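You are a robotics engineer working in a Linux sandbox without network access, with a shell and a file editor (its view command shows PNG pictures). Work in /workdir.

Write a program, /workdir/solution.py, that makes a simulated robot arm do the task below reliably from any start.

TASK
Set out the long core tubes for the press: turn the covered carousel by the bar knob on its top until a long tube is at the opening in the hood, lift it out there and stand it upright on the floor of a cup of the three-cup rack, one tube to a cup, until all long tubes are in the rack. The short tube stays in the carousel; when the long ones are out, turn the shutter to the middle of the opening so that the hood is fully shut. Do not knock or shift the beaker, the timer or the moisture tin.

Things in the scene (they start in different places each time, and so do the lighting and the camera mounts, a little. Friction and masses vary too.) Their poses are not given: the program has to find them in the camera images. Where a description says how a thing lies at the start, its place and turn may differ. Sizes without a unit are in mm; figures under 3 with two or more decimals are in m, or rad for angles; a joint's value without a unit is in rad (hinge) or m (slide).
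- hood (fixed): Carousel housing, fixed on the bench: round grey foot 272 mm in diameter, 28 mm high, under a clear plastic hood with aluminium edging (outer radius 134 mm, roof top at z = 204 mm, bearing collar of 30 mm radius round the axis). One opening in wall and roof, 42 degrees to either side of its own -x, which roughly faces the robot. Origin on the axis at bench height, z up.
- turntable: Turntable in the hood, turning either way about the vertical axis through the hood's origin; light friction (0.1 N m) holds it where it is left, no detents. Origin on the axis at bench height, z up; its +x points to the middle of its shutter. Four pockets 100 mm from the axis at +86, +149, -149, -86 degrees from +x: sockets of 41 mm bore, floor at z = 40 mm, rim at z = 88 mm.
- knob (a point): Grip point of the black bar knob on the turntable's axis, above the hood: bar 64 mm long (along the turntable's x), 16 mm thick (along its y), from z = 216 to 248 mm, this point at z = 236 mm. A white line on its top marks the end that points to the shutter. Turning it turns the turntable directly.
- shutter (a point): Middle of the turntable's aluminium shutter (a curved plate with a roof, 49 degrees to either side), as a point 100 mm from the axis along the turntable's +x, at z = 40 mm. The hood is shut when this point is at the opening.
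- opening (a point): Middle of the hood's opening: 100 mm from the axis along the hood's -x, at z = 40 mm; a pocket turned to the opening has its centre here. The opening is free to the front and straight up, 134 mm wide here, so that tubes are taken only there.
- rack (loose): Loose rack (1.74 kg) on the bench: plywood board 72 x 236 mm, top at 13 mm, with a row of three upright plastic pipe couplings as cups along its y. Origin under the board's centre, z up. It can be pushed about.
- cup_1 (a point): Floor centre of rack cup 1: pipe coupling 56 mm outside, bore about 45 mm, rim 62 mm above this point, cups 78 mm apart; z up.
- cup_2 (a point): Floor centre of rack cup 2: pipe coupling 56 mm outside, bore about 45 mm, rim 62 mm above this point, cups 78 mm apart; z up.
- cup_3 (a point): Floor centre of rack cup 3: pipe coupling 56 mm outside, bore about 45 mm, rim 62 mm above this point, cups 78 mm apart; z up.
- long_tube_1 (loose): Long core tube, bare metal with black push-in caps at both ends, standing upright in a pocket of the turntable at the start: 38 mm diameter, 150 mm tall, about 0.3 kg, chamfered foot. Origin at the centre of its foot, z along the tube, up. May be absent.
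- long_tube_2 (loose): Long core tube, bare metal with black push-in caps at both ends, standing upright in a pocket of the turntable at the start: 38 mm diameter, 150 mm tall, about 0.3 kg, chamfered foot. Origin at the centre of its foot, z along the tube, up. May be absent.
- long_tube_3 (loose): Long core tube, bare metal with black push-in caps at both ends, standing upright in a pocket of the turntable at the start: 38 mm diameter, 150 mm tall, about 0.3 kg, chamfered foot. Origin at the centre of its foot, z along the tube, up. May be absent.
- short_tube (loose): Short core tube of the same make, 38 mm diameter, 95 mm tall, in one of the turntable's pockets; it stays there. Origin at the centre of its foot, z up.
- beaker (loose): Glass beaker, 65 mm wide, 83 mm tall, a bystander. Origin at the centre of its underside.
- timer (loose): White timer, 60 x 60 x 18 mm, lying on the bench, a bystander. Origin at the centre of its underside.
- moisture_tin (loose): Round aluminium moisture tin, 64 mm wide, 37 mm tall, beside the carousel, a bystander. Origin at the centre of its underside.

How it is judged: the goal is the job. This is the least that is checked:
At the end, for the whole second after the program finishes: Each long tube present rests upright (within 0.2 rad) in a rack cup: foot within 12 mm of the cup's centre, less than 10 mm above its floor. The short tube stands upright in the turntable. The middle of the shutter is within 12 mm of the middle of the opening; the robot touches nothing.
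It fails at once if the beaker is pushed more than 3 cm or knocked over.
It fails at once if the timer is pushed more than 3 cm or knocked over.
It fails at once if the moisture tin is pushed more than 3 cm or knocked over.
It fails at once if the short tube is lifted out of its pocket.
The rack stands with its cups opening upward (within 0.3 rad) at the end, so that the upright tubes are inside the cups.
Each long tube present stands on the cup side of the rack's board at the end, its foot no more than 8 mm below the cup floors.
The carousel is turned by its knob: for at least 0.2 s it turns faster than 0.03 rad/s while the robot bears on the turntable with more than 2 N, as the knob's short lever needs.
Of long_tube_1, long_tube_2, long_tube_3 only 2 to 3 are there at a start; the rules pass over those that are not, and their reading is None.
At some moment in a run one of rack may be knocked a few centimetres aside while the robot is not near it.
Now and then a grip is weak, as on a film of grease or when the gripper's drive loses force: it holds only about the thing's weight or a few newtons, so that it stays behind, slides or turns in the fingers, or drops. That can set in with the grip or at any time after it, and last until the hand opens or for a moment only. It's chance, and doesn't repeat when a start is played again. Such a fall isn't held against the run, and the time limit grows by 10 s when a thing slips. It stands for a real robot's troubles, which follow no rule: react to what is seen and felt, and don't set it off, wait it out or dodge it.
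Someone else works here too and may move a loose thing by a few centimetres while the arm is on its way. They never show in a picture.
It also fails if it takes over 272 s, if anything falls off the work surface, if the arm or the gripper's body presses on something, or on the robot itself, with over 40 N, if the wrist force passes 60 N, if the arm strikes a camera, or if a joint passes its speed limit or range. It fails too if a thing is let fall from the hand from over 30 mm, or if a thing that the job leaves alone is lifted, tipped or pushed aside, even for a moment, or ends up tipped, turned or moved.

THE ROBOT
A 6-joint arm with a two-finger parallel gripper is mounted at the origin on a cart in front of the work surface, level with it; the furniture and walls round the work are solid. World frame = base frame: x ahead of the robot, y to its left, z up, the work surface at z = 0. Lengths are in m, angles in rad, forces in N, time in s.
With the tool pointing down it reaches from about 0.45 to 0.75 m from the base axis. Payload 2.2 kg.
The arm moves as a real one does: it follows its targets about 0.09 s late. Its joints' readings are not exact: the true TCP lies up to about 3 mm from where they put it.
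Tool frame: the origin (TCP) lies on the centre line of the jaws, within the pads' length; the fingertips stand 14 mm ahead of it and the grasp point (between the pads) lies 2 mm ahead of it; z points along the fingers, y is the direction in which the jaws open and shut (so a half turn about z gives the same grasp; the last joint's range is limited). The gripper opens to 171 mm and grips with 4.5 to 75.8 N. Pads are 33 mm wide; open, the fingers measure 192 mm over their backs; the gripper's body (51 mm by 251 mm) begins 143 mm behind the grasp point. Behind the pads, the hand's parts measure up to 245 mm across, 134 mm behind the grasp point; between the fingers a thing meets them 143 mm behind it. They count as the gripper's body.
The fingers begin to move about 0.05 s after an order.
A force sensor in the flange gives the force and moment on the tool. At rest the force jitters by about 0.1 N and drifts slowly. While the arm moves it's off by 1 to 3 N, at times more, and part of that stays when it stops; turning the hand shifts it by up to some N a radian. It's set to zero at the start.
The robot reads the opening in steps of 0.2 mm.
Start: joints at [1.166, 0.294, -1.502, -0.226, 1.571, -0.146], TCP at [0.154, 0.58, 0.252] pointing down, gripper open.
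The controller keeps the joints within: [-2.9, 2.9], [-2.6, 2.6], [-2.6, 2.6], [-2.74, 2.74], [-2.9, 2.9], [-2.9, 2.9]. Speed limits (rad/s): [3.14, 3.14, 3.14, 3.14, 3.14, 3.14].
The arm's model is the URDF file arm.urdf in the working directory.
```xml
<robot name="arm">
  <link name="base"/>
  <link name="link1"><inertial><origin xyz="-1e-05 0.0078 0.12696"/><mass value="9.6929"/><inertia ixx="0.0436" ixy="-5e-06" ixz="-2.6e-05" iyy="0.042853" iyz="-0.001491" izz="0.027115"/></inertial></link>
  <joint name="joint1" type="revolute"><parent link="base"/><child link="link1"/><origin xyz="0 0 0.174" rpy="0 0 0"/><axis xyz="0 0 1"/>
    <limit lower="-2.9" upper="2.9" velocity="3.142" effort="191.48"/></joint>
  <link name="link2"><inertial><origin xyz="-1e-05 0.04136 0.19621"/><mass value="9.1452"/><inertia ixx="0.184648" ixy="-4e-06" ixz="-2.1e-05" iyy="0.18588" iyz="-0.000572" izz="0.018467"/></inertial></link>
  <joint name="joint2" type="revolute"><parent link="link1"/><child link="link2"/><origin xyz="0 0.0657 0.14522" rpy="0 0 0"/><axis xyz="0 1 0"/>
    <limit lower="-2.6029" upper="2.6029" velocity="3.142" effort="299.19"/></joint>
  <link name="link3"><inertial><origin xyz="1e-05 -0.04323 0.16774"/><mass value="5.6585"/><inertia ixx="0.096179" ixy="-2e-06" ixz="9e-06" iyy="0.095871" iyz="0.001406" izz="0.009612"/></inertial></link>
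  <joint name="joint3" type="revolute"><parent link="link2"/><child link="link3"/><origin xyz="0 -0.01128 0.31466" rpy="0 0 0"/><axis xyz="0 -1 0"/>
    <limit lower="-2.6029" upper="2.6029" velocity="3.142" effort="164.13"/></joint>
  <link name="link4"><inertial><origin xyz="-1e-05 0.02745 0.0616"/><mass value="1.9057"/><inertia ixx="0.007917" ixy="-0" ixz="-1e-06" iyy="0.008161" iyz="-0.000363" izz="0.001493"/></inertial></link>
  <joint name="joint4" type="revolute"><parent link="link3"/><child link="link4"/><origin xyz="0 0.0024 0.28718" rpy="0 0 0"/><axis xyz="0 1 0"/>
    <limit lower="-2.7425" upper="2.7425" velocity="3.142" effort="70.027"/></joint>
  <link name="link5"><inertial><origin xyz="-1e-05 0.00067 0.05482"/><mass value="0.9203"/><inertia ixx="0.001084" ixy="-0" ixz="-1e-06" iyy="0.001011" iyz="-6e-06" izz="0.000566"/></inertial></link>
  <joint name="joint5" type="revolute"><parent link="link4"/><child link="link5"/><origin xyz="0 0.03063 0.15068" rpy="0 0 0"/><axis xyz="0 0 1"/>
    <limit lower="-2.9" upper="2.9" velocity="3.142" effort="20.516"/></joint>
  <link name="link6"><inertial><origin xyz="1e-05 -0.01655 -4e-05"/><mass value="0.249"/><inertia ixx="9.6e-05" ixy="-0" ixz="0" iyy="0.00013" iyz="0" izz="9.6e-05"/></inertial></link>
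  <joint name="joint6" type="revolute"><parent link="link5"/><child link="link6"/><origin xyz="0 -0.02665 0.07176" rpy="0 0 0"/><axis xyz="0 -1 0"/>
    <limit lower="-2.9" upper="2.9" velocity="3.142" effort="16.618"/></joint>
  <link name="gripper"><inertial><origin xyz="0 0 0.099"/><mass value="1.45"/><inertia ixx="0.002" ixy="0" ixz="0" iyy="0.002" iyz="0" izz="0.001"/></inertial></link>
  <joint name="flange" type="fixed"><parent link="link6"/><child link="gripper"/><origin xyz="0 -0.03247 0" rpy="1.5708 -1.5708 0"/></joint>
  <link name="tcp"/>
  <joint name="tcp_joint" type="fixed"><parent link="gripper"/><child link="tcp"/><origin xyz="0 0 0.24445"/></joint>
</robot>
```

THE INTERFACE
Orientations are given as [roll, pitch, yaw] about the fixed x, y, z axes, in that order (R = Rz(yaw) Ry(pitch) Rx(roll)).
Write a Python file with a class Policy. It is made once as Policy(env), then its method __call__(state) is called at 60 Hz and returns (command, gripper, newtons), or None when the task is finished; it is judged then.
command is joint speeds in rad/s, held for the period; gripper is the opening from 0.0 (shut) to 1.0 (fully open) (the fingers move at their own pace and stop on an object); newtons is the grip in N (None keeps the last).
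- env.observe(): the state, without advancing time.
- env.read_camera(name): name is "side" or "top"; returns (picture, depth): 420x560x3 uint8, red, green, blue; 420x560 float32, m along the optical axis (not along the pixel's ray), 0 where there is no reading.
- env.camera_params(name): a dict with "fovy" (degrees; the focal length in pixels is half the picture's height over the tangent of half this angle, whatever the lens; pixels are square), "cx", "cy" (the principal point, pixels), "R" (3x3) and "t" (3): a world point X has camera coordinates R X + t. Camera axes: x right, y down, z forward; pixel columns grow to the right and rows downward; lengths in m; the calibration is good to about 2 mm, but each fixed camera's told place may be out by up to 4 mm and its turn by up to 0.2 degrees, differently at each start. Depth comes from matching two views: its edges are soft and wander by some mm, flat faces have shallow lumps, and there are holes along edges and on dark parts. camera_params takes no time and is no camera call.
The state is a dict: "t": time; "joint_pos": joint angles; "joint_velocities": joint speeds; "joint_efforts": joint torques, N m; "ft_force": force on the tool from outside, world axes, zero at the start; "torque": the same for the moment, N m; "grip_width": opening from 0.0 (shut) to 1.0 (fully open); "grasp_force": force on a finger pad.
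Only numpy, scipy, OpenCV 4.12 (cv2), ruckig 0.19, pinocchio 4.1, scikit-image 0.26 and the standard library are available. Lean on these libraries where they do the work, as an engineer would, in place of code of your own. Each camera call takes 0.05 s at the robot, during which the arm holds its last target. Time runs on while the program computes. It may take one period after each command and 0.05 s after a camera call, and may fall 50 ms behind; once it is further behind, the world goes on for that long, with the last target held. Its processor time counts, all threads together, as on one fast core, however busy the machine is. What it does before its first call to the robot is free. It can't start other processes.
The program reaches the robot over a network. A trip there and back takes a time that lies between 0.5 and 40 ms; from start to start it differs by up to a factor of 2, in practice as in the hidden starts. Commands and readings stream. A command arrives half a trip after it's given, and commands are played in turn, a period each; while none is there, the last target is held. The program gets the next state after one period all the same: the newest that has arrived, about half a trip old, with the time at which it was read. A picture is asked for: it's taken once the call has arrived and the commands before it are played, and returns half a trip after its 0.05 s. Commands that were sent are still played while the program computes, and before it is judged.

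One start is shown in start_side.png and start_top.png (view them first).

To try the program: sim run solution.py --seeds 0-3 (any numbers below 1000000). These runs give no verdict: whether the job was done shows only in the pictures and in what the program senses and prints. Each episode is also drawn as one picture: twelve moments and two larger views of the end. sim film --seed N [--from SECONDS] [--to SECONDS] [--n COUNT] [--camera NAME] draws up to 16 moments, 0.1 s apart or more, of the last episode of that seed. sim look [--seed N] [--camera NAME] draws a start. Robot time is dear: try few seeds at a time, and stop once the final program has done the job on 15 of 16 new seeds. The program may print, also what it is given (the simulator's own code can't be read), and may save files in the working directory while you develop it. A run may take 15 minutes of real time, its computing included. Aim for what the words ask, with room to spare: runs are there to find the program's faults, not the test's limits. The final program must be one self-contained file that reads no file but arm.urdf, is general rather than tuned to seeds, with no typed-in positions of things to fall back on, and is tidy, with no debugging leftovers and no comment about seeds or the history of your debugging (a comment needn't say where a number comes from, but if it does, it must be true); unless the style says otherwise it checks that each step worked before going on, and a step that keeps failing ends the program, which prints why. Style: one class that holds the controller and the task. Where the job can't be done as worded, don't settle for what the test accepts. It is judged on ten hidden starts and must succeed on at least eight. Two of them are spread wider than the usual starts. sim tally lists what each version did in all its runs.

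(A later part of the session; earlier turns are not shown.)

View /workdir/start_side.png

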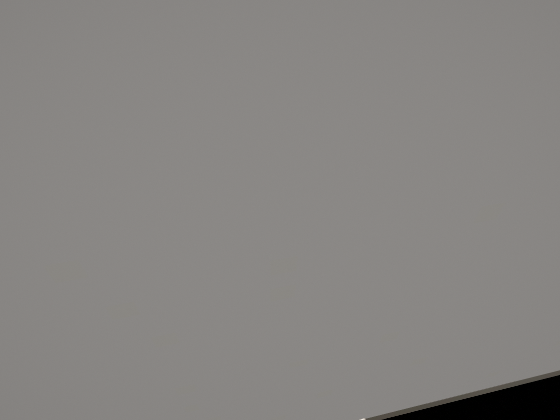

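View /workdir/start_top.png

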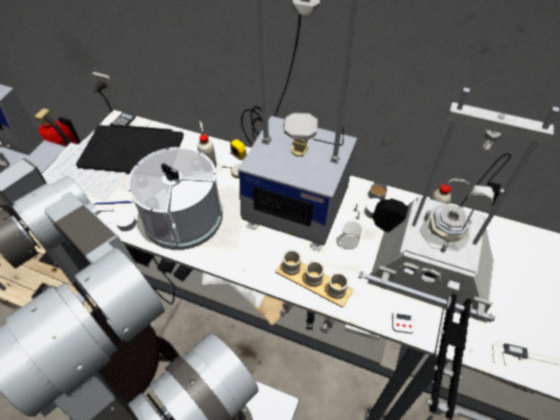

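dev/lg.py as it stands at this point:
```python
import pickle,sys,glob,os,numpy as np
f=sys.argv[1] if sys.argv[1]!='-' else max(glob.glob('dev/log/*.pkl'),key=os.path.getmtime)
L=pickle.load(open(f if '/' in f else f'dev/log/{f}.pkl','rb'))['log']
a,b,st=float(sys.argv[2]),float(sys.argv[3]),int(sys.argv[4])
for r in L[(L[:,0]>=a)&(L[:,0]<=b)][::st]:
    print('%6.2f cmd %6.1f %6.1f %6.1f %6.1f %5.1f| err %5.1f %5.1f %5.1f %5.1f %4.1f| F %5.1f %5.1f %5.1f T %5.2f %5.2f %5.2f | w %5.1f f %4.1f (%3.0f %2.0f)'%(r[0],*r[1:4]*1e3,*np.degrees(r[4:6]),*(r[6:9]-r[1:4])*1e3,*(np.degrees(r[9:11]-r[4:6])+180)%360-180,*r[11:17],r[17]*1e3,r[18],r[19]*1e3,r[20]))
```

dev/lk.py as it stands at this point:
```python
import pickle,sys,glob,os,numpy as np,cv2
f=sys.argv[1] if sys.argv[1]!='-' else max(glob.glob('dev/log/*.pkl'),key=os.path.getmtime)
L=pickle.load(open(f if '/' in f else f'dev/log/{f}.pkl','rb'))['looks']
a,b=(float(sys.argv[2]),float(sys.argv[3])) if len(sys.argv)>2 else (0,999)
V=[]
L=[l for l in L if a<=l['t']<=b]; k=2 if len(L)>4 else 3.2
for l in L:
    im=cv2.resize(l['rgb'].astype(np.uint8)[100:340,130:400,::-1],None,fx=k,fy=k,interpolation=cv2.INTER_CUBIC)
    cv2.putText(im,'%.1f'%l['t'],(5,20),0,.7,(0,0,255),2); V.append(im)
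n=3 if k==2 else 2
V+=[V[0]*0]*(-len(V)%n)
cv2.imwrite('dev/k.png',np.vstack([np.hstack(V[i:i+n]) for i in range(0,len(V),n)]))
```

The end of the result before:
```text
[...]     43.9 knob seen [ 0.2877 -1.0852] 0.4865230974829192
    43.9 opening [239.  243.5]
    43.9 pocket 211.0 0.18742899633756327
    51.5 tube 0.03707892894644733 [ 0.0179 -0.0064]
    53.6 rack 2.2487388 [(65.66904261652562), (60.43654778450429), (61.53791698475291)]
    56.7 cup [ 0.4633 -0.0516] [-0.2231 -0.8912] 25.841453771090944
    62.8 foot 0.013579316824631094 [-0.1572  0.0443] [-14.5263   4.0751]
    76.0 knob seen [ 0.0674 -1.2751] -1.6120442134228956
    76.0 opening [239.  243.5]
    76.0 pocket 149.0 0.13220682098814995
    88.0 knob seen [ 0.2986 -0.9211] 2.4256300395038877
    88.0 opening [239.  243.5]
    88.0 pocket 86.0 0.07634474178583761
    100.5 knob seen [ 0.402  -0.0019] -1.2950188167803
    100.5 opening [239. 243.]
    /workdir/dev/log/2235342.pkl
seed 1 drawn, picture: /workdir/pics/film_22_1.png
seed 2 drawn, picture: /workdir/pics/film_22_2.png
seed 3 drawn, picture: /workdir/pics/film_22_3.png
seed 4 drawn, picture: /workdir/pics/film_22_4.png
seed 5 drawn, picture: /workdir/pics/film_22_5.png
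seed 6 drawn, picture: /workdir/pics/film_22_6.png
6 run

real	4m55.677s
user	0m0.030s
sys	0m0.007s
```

```bash
cd /workdir; grep -e '^seed.*ran' -e offset dev/out1.txt | cut -c1-40 | awk '/seed/{print l; print; next}{l=$0}END{print l}'; python dev/lg.py 2235577 44.5 59 15; echo; python dev/lg.py 2235342 29.6 31.2 3; python - <<'E'
import pickle,glob,numpy as np
for f in sorted(glob.glob('dev/log/*.pkl')):
    L=pickle.load(open(f,'rb'))['log']
    m=(L[:,19]==0)&(L[:,20]>=35)&(np.roll(L[:,20],20)==L[:,20])&(np.roll(L[:,19],20)==0)&(L[:,18]<L[:,20]*.8)
    print(f,m.sum(),L[m,0][[0,-1]] if m.any() else '', L[m,18].mean() if m.any() else '')
E
python dev/lk.py 2234258 10 999
```

View /workdir/dev/k.png

```text

seed 1: ran (124.13 s, 0.38 s of it whil
    119.4 offset [ 7.9133 -0.8186] [ 0.0
seed 2: ran (103.04 s, 0.32 s of it whil
    98.4 offset [-0.9192  0.2009] [ 0.00
seed 3: ran (101.72 s, 0.22 s of it whil
    97.0 offset [6.375  1.9538] [ 0.0011
seed 4: ran (107.31 s, 0.28 s of it whil
    102.6 offset [4.7156 2.2862] [-0.001
seed 5: ran (106.79 s, 0.26 s of it whil
    102.1 offset [1.965  2.2881] [ 0.010
seed 6: ran (102.08 s, 0.35 s of it whil
    97.4 offset [ 9.2164 -0.3299] [-0.01
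 44.51 cmd  537.9  315.7  160.0   64.5  -0.0| err  -0.5  -0.5  -0.9  -0.0  0.1| F   0.6  -0.3  -0.1 T -0.04 -0.01  0.01 | w  60.0 f  0.0 ( 60 20)
 44.76 cmd  537.9  315.7  160.0   64.5  -0.0| err  -0.5  -0.5  -1.3  -0.0  0.1| F   0.9  -0.5  -0.4 T -0.05 -0.04  0.03 | w  60.0 f  0.0 ( 60 20)
 45.01 cmd  537.9  315.7  160.0   64.5  -0.0| err  -0.3  -0.4  -1.0  -0.0  0.1| F   0.7  -0.1  -0.2 T -0.03 -0.04  0.00 | w  60.0 f  0.0 ( 60 20)
 45.26 cmd  537.9  315.7  160.0   64.5  -0.0| err   0.4  -0.1   0.5  -0.0 -0.0| F   0.5  -0.2   0.2 T -0.02 -0.03  0.01 | w  60.0 f  0.0 (  0 20)
 45.51 cmd  537.9  315.7  160.0   64.5  -0.0| err   0.3   0.1   0.6  -0.0 -0.1| F   0.2   0.4  -0.2 T -0.03 -0.10  0.01 | w  39.0 f  0.3 (  0 20)
 45.76 cmd  537.9  315.7  160.0   64.5  -0.0| err   0.4   0.0   0.6   0.0 -0.0| F   1.1  -0.5  -0.7 T -0.15 -0.28  0.01 | w  37.6 f 10.1 (  0 60)
 46.01 cmd  537.9  315.6  160.0   64.5  -0.0| err   0.3   0.1   0.6   0.0 -0.0| F   1.3  -0.1  -0.6 T -0.14 -0.30 -0.00 | w  37.6 f  9.8 (  0 60)
 46.26 cmd  537.9  315.6  165.5   64.5  -0.0| err  -0.1  -0.1  -4.8   0.0  0.0| F   1.4  -0.9  -1.2 T -0.13 -0.33  0.02 | w  37.6 f  9.8 (  0 60)
 46.51 cmd  537.9  315.6  185.4   64.5  -0.0| err  -0.3   0.3  -8.2   0.0 -0.0| F   0.2   0.4  -3.3 T  0.01 -0.07  0.02 | w  37.1 f 60.0 (  0 60)
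 46.76 cmd  537.9  315.6  205.4   64.5  -0.0| err  -0.1   0.2  -7.9   0.0 -0.0| F   1.1   0.3  -4.0 T -0.07 -0.05  0.03 | w  37.1 f 60.0 (  0 60)
 47.01 cmd  537.9  315.6  225.4   64.5  -0.0| err  -0.0   0.3  -7.8   0.0 -0.0| F   0.5  -0.6  -4.5 T -0.03 -0.02  0.03 | w  37.1 f 60.0 (  0 60)
 47.26 cmd  537.9  315.6  245.2   64.5  -0.0| err  -0.0   0.3  -7.7   0.0 -0.0| F  -0.0   0.4  -4.4 T -0.05 -0.06  0.01 | w  37.1 f 60.0 (  0 60)
 47.51 cmd  537.9  315.3  250.0   64.5   0.0| err   1.0   1.0   2.3   0.0 -0.2| F   0.9   0.3  -2.4 T -0.01 -0.08  0.01 | w  37.1 f 60.0 (  0 60)
 47.76 cmd  533.3  292.2  250.0   64.5   0.0| err   2.3  15.2  -0.7   0.1  0.1| F   1.3   1.4  -4.3 T  0.19 -0.05  0.01 | w  37.1 f 60.0 (  0 60)
 48.01 cmd  526.4  257.1  250.0   64.5   0.0| err   2.6  13.6   1.0  -0.0 -0.0| F   0.4   0.0  -3.6 T -0.05 -0.02 -0.00 | w  37.1 f 60.0 (  0 60)
 48.58 cmd  525.2  250.5  250.0   64.5   0.0| err   0.2   0.2   0.7   0.0 -0.0| F   0.8  -0.1  -3.2 T -0.06 -0.02  0.01 | w  37.1 f 60.0 (  0 60)
 48.83 cmd  527.0  229.7  250.0   61.0   0.0| err  -1.8  15.1  -0.6   2.4 -0.0| F   0.4   1.1  -3.1 T  0.20  0.01  0.01 | w  37.1 f 60.0 (  0 60)
 49.08 cmd  530.4  192.2  250.0   54.7   0.0| err  -1.1  15.6   1.0   2.7 -0.1| F   0.9   1.4  -2.7 T -0.04 -0.04 -0.01 | w  37.1 f 60.0 (  0 60)
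 49.33 cmd  533.8  154.7  250.0   48.4   0.0| err  -1.2  15.7   0.8   2.7 -0.0| F   0.9   0.4  -3.5 T -0.04 -0.07  0.00 | w  37.1 f 60.0 (  0 60)
 49.58 cmd  537.2  117.2  250.0   42.1   0.0| err  -1.2  15.9   0.7   2.7 -0.0| F   2.5   0.5  -3.9 T -0.03 -0.10 -0.01 | w  37.1 f 60.0 (  0 60)
 49.83 cmd  540.6   79.7  250.0   35.8   0.0| err  -1.2  15.9   0.7   2.7 -0.0| F   2.9  -0.1  -3.2 T -0.05 -0.11  0.00 | w  37.1 f 60.0 (  0 60)
 50.08 cmd  544.0   42.2  250.0   29.5   0.0| err  -1.2  15.9   0.6   2.7 -0.0| F   2.8   1.1  -3.4 T -0.05 -0.15 -0.03 | w  37.1 f 60.0 (  0 60)
 50.33 cmd  547.4    4.7  250.0   23.2   0.0| err  -1.7  16.0   0.6   2.7 -0.1| F   2.7   0.9  -5.0 T -0.03 -0.15 -0.05 | w  37.1 f 60.0 (  0 60)
 50.58 cmd  550.7  -32.8  250.0   16.9   0.0| err  -1.1  15.9   0.8   2.7 -0.1| F   3.8  -0.2  -4.1 T -0.06 -0.19 -0.07 | w  37.1 f 60.0 (  0 60)
 50.83 cmd  554.1  -70.3  250.0   10.6   0.0| err  -1.2  15.9   0.6   2.7 -0.1| F   4.6  -0.5  -3.1 T -0.09 -0.21 -0.07 | w  37.1 f 60.0 (  0 60)
 51.08 cmd  557.5 -107.7  250.0    4.3   0.0| err  -1.2  15.8   0.5   2.7 -0.0| F   2.9  -0.6  -3.3 T -0.09 -0.21 -0.07 | w  37.1 f 60.0 (  0 60)
 51.33 cmd  559.1 -126.0  250.0    1.3   0.0| err  -0.2   1.9   0.2   0.4 -0.0| F   3.8  -2.2  -3.6 T -0.37 -0.24 -0.10 | w  37.1 f 60.0 (  0 60)
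 51.58 cmd  559.2 -126.0  250.0    1.3   0.0| err   0.1   0.2   0.1  -0.0 -0.0| F   3.7  -1.3  -3.7 T -0.15 -0.20 -0.12 | w  37.1 f 60.0 (  0 60)
 51.83 cmd  559.2 -126.0  250.0    1.3   0.0| err   0.2   0.3   0.3   0.0 -0.0| F   3.7  -1.4  -3.7 T -0.08 -0.24 -0.11 | w  37.1 f 60.0 (  0 60)
 52.32 cmd  559.2 -126.0  249.4    1.3   0.0| err   0.1  -0.0   1.0   0.0 -0.0| F   4.2  -1.3  -3.9 T -0.13 -0.24 -0.09 | w  37.1 f 60.0 (  0 60)
 52.57 cmd  559.2 -126.0  236.0    1.3   0.0| err   0.7  -0.5   8.3  -0.0 -0.2| F   4.1  -2.6  -3.2 T -0.15 -0.26 -0.08 | w  37.1 f 60.0 (  0 60)
 52.82 cmd  559.2 -126.0  221.0    1.3   0.0| err  -0.0  -0.3   6.5  -0.0 -0.0| F   3.9  -1.5  -2.9 T -0.14 -0.25 -0.10 | w  37.1 f 60.0 (  0 60)
 53.07 cmd  559.2 -126.0  206.6    1.3   0.0| err  -0.1  -0.3   5.9  -0.0 -0.0| F   4.1  -1.8  -2.9 T -0.11 -0.23 -0.10 | w  37.1 f 60.0 (  0 60)
 53.32 cmd  559.2 -126.0  205.0    1.3  -0.0| err  -0.4  -0.2  -0.6  -0.0  0.1| F   3.9  -1.6  -3.6 T -0.11 -0.22 -0.09 | w  37.1 f 60.0 (  0 60)
 53.57 cmd  559.2 -126.0  205.0    1.3  -0.0| err   0.1  -0.4   0.0  -0.0 -0.0| F   4.1  -1.6  -2.8 T -0.15 -0.26 -0.09 | w  37.1 f 60.0 (  0 60)
 53.82 cmd  559.2 -126.0  205.0    1.3  -0.0| err   0.0  -0.4   0.3  -0.0 -0.0| F   3.9  -1.7  -3.3 T -0.13 -0.23 -0.09 | w  37.1 f 60.0 (  0 60)
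 54.07 cmd  559.2 -126.0  203.8    1.3  -0.0| err  -0.1  -0.2   1.4  -0.0 -0.0| F   4.1  -1.6  -3.5 T -0.14 -0.23 -0.08 | w  37.1 f 60.0 (  0 60)
 54.32 cmd  559.2 -126.0  198.8    1.3  -0.0| err   0.3  -0.2   3.4  -0.0 -0.1| F   4.2  -1.7  -3.4 T -0.10 -0.21 -0.10 | w  37.1 f 60.0 (  0 60)
 54.57 cmd  559.2 -126.0  193.8    1.3  -0.0| err   0.1   0.1   2.5   0.0 -0.0| F   4.3  -1.6  -3.8 T -0.12 -0.24 -0.08 | w  37.1 f 60.0 (  0 60)
 54.82 cmd  559.2 -126.0  188.8    1.3  -0.0| err   0.0   0.1   2.3   0.0 -0.0| F   4.2  -1.6  -3.3 T -0.11 -0.23 -0.11 | w  37.1 f 60.0 (  0 60)
 55.07 cmd  559.2 -126.0  183.8    1.3  -0.0| err   0.0   0.1   2.3   0.0 -0.0| F   4.3  -1.5  -3.5 T -0.15 -0.23 -0.09 | w  37.1 f 60.0 (  0 60)
 55.32 cmd  559.2 -126.0  178.8    1.3  -0.0| err   0.0   0.1   2.3   0.0 -0.0| F   4.5  -1.6  -3.6 T -0.13 -0.25 -0.09 | w  37.1 f 60.0 (  0 60)
 55.57 cmd  559.2 -126.0  173.8    1.3  -0.0| err   0.0   0.1   2.3   0.0 -0.0| F   4.0  -2.0  -3.1 T -0.12 -0.23 -0.10 | w  37.1 f 60.0 (  0 60)
 55.82 cmd  559.2 -126.0  168.8    1.3  -0.0| err   0.0   0.1   2.3   0.0 -0.0| F   4.0  -2.0  -3.5 T -0.14 -0.23 -0.09 | w  37.1 f 60.0 (  0 60)
 56.07 cmd  559.2 -126.0  163.8    1.3  -0.0| err   0.0   0.1   2.3   0.0 -0.0| F   4.6  -2.0  -3.4 T -0.14 -0.23 -0.10 | w  37.1 f 60.0 (  0 60)
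 56.32 cmd  559.2 -126.0  158.8    1.3  -0.0| err   0.0   0.1   2.3   0.0 -0.0| F   3.9  -1.5  -3.4 T -0.16 -0.22 -0.09 | w  37.1 f 60.0 (  0 60)
 56.57 cmd  559.2 -126.0  153.8    1.3  -0.0| err   0.0   0.1   2.3   0.0 -0.0| F   4.1  -1.9  -3.2 T -0.18 -0.21 -0.08 | w  37.1 f 60.0 (  0 60)
 56.82 cmd  559.2 -126.0  148.8    1.3  -0.0| err   0.0   0.1   2.3   0.0 -0.0| F   4.1  -2.0  -3.5 T -0.17 -0.21 -0.09 | w  37.1 f 60.0 (  0 60)
 57.07 cmd  559.2 -126.0  143.8    1.3  -0.0| err   0.0   0.1   2.3   0.0 -0.0| F   4.2  -1.1  -4.0 T -0.16 -0.18 -0.09 | w  37.1 f 60.0 (  0 60)
 57.32 cmd  559.2 -126.0  138.8    1.3  -0.0| err   0.1   0.1   2.3   0.0 -0.0| F   3.9  -1.8  -3.7 T -0.16 -0.17 -0.08 | w  37.1 f 60.0 (  0 60)
 57.57 cmd  559.2 -126.0  133.8    1.3  -0.0| err   0.1   0.1   2.3   0.0 -0.0| F   3.7  -2.0  -3.2 T -0.14 -0.15 -0.10 | w  37.1 f 60.0 (  0 60)
 57.82 cmd  558.9 -125.9  132.1    1.3  -0.0| err   2.3  -0.3   3.4   0.0 -0.4| F  -7.0   1.8  17.9 T  1.33  3.19  0.02 | w  37.1 f 60.0 (  0 60)
 58.07 cmd  558.9 -125.9  132.1    1.3  -0.0| err   2.3  -0.3   3.4   0.0 -0.4| F  -4.6   1.5  13.4 T  0.98  2.34 -0.00 | w  37.3 f 26.2 ( 55 60)
 58.32 cmd  558.9 -125.9  132.1    1.3  -0.0| err   1.0   0.1   1.1   0.0 -0.2| F   3.8  -1.4  -0.1 T -0.13 -0.23 -0.11 | w  54.6 f  0.0 ( 55 60)
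 58.57 cmd  558.9 -125.9  132.7    1.3  -0.0| err   0.4   0.3  -0.1   0.0 -0.1| F   4.2  -1.6  -0.0 T -0.13 -0.24 -0.08 | w  54.9 f  0.0 ( 55 60)
 58.82 cmd  558.9 -125.9  161.2    1.3  -0.0| err  -2.7   1.4 -21.9   0.0  0.5| F   4.1  -1.2  -1.1 T -0.11 -0.22 -0.09 | w  54.9 f  0.0 ( 55 60)

 29.60 cmd  459.0 -128.3  199.8  -10.1  -0.0| err   0.6  -0.5   3.8  -0.0 -0.2| F   3.9  -6.8  -3.4 T -0.24 -0.11  0.25 | w  37.1 f 60.0 (  0 60)
 29.65 cmd  459.0 -128.3  198.8  -10.1  -0.0| err   0.1  -0.2   3.0  -0.0 -0.1| F   2.9  -6.3  -4.1 T -0.20 -0.06  0.23 | w  37.1 f 60.0 (  0 60)
 29.70 cmd  459.0 -128.3  197.8  -10.1  -0.0| err  -0.2  -0.1   2.4  -0.0  0.0| F   2.5  -6.8  -4.1 T -0.23 -0.05  0.26 | w  37.1 f 60.0 (  0 60)
 29.75 cmd  459.0 -128.3  196.8  -10.1  -0.0| err  -0.2  -0.1   2.2  -0.0  0.0| F   3.5  -6.8  -3.5 T -0.25 -0.03  0.25 | w  37.1 f 60.0 (  0 60)
 29.80 cmd  459.0 -128.3  195.8  -10.1  -0.0| err  -0.1  -0.1   2.3  -0.0  0.0| F   2.9  -7.0  -3.5 T -0.25 -0.06  0.25 | w  37.1 f 60.0 (  0 60)
 29.85 cmd  459.0 -128.3  194.8  -10.1  -0.0| err   0.0  -0.1   2.4  -0.0 -0.0| F   3.0  -6.9  -3.4 T -0.25 -0.07  0.23 | w  37.1 f 60.0 (  0 60)
 29.90 cmd  459.0 -128.3  193.8  -10.1  -0.0| err   0.0  -0.1   2.4   0.0 -0.0| F   2.4  -6.2  -3.4 T -0.22 -0.06  0.23 | w  37.1 f 60.0 (  0 60)
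 29.95 cmd  459.0 -128.3  192.8  -10.1  -0.0| err  -0.0  -0.0   2.4   0.0  0.0| F   3.2  -6.1  -3.9 T -0.24 -0.06  0.23 | w  37.1 f 60.0 (  0 60)
 30.00 cmd  459.0 -128.3  191.8  -10.1  -0.0| err  -0.0  -0.0   2.3   0.0  0.0| F   2.7  -6.5  -3.2 T -0.22 -0.05  0.24 | w  37.1 f 60.0 (  0 60)
 30.05 cmd  459.0 -128.3  190.8  -10.1  -0.0| err  -0.0   0.0   2.3   0.0  0.0| F   3.2  -6.2  -3.7 T -0.24 -0.05  0.23 | w  37.1 f 60.0 (  0 60)
 30.10 cmd  459.0 -128.3  189.8  -10.1  -0.0| err  -0.0   0.0   2.3   0.0  0.0| F   3.0  -6.5  -4.3 T -0.21 -0.09  0.24 | w  37.1 f 60.0 (  0 60)
 30.15 cmd  459.0 -128.3  188.8  -10.1  -0.0| err   0.3  -0.1   2.7   0.0 -0.1| F   0.8  -5.7   1.2 T  0.12  0.59  0.25 | w  37.1 f 60.0 (  0 60)
 30.20 cmd  458.9 -128.3  188.5  -10.1  -0.0| err   1.1  -0.4   3.0   0.0 -0.2| F  -0.6  -5.0   5.7 T  0.29  1.00  0.27 | w  37.1 f 60.0 (  0 60)
 30.25 cmd  458.9 -128.3  188.5  -10.1  -0.0| err   1.9  -0.7   3.1   0.0 -0.3| F  -1.5  -4.8  10.8 T  0.54  1.36  0.29 | w  37.1 f 60.0 (  0 60)
 30.30 cmd  458.9 -128.3  188.5  -10.1  -0.0| err   2.2  -0.8   3.1   0.0 -0.4| F  -1.9  -5.1  12.3 T  0.64  1.52  0.29 | w  37.1 f 60.0 (  0 60)
 30.35 cmd  458.9 -128.3  188.5  -10.1  -0.0| err   2.3  -0.8   3.1   0.0 -0.4| F  -1.8  -5.0  11.7 T  0.63  1.51  0.28 | w  37.1 f 60.0 (  0 60)
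 30.40 cmd  458.9 -128.3  188.5  -10.1  -0.0| err   2.3  -0.8   3.1   0.0 -0.4| F  -1.7  -4.9  11.9 T  0.62  1.52  0.30 | w  37.1 f 60.0 (  0 60)
 30.45 cmd  458.9 -128.3  188.5  -10.1  -0.0| err   2.3  -0.8   3.1   0.0 -0.4| F  -2.0  -4.8  11.9 T  0.62  1.55  0.30 | w  37.1 f 60.0 (  0 60)
 30.50 cmd  458.9 -128.3  188.5  -10.1  -0.0| err   2.3  -0.8   3.1   0.0 -0.4| F  -1.7  -4.8  11.8 T  0.63  1.53  0.29 | w  37.1 f 60.0 (  0 60)
 30.55 cmd  458.9 -128.3  188.5  -10.1  -0.0| err   2.3  -0.8   3.1   0.0 -0.4| F  -1.8  -5.0  11.8 T  0.63  1.51  0.30 | w  37.1 f 60.0 ( 55 60)
 30.60 cmd  458.9 -128.3  188.5  -10.1  -0.0| err   2.3  -0.9   3.1   0.0 -0.4| F   3.3  -7.0   2.6 T -0.26 -0.18  0.24 | w  38.0 f  0.0 ( 55 60)
 30.65 cmd  458.9 -128.3  188.5  -10.1  -0.0| err   1.2  -0.5   1.6   0.0 -0.2| F   2.4  -7.0  -1.0 T -0.26 -0.01  0.25 | w  42.2 f  0.0 ( 55 60)
 30.70 cmd  458.9 -128.3  188.5  -10.1  -0.0| err   0.8  -0.2   0.9   0.0 -0.1| F   2.8  -6.0  -0.5 T -0.19 -0.04  0.24 | w  47.8 f  0.0 ( 55 60)
 30.75 cmd  458.9 -128.3  188.5  -10.1  -0.0| err   0.9  -0.2   1.1   0.0 -0.2| F   2.9  -6.6   0.4 T -0.24 -0.05  0.26 | w  52.4 f  0.0 ( 55 60)
 30.80 cmd  458.9 -128.3  188.5  -10.1  -0.0| err   0.8  -0.2   1.0   0.0 -0.2| F   3.2  -6.6   0.2 T -0.23 -0.08  0.25 | w  54.0 f  0.0 ( 55 60)
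 30.85 cmd  458.9 -128.3  188.5  -10.1  -0.0| err   0.6  -0.1   0.7   0.0 -0.1| F   3.1  -6.2   0.0 T -0.22 -0.06  0.25 | w  54.7 f  0.0 ( 55 60)
 30.90 cmd  458.9 -128.3  188.5  -10.1  -0.0| err   0.5  -0.1   0.7   0.0 -0.1| F   2.9  -6.9   0.9 T -0.25 -0.05  0.24 | w  54.9 f  0.0 ( 55 60)
 30.95 cmd  458.9 -128.3  188.5  -10.1  -0.0| err   0.5  -0.0   0.6   0.0 -0.1| F   2.9  -6.7   0.3 T -0.23 -0.06  0.25 | w  54.9 f  0.0 ( 55 60)
 31.00 cmd  458.9 -128.3  188.5  -10.1  -0.0| err   0.4   0.0   0.5   0.0 -0.1| F   3.0  -6.4   0.4 T -0.23 -0.06  0.25 | w  54.9 f  0.0 ( 55 60)
 31.05 cmd  458.9 -128.3  188.6  -10.1  -0.0| err   0.3   0.1   0.2   0.0 -0.0| F   3.0  -6.4   0.4 T -0.23 -0.06  0.24 | w  54.9 f  0.0 ( 55 60)
 31.10 cmd  458.9 -128.3  189.5  -10.1  -0.0| err   0.2   0.1  -0.7   0.0 -0.0| F   2.9  -6.5   0.5 T -0.22 -0.06  0.23 | w  54.9 f  0.0 ( 55 60)
 31.15 cmd  458.9 -128.3  191.8  -10.1  -0.0| err   0.0   0.2  -3.2   0.0  0.0| F   3.4  -7.4   0.5 T -0.25 -0.10  0.25 | w  54.9 f  0.0 ( 55 60)
 31.20 cmd  458.9 -128.3  196.2  -10.1  -0.0| err  -0.8   0.6  -8.0   0.0  0.2| F   3.4  -6.7  -0.2 T -0.22 -0.11  0.23 | w  54.9 f  0.0 ( 55 60)
dev/log/2230441.pkl 0  
dev/log/2232592.pkl 0  
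dev/log/2234164.pkl 0  
dev/log/2234187.pkl 0  
dev/log/2234258.pkl 0  
dev/log/2234349.pkl 0  
dev/log/2235342.pkl 0  
dev/log/2235577.pkl 19 [46.025 46.325] 9.792484162669433
```

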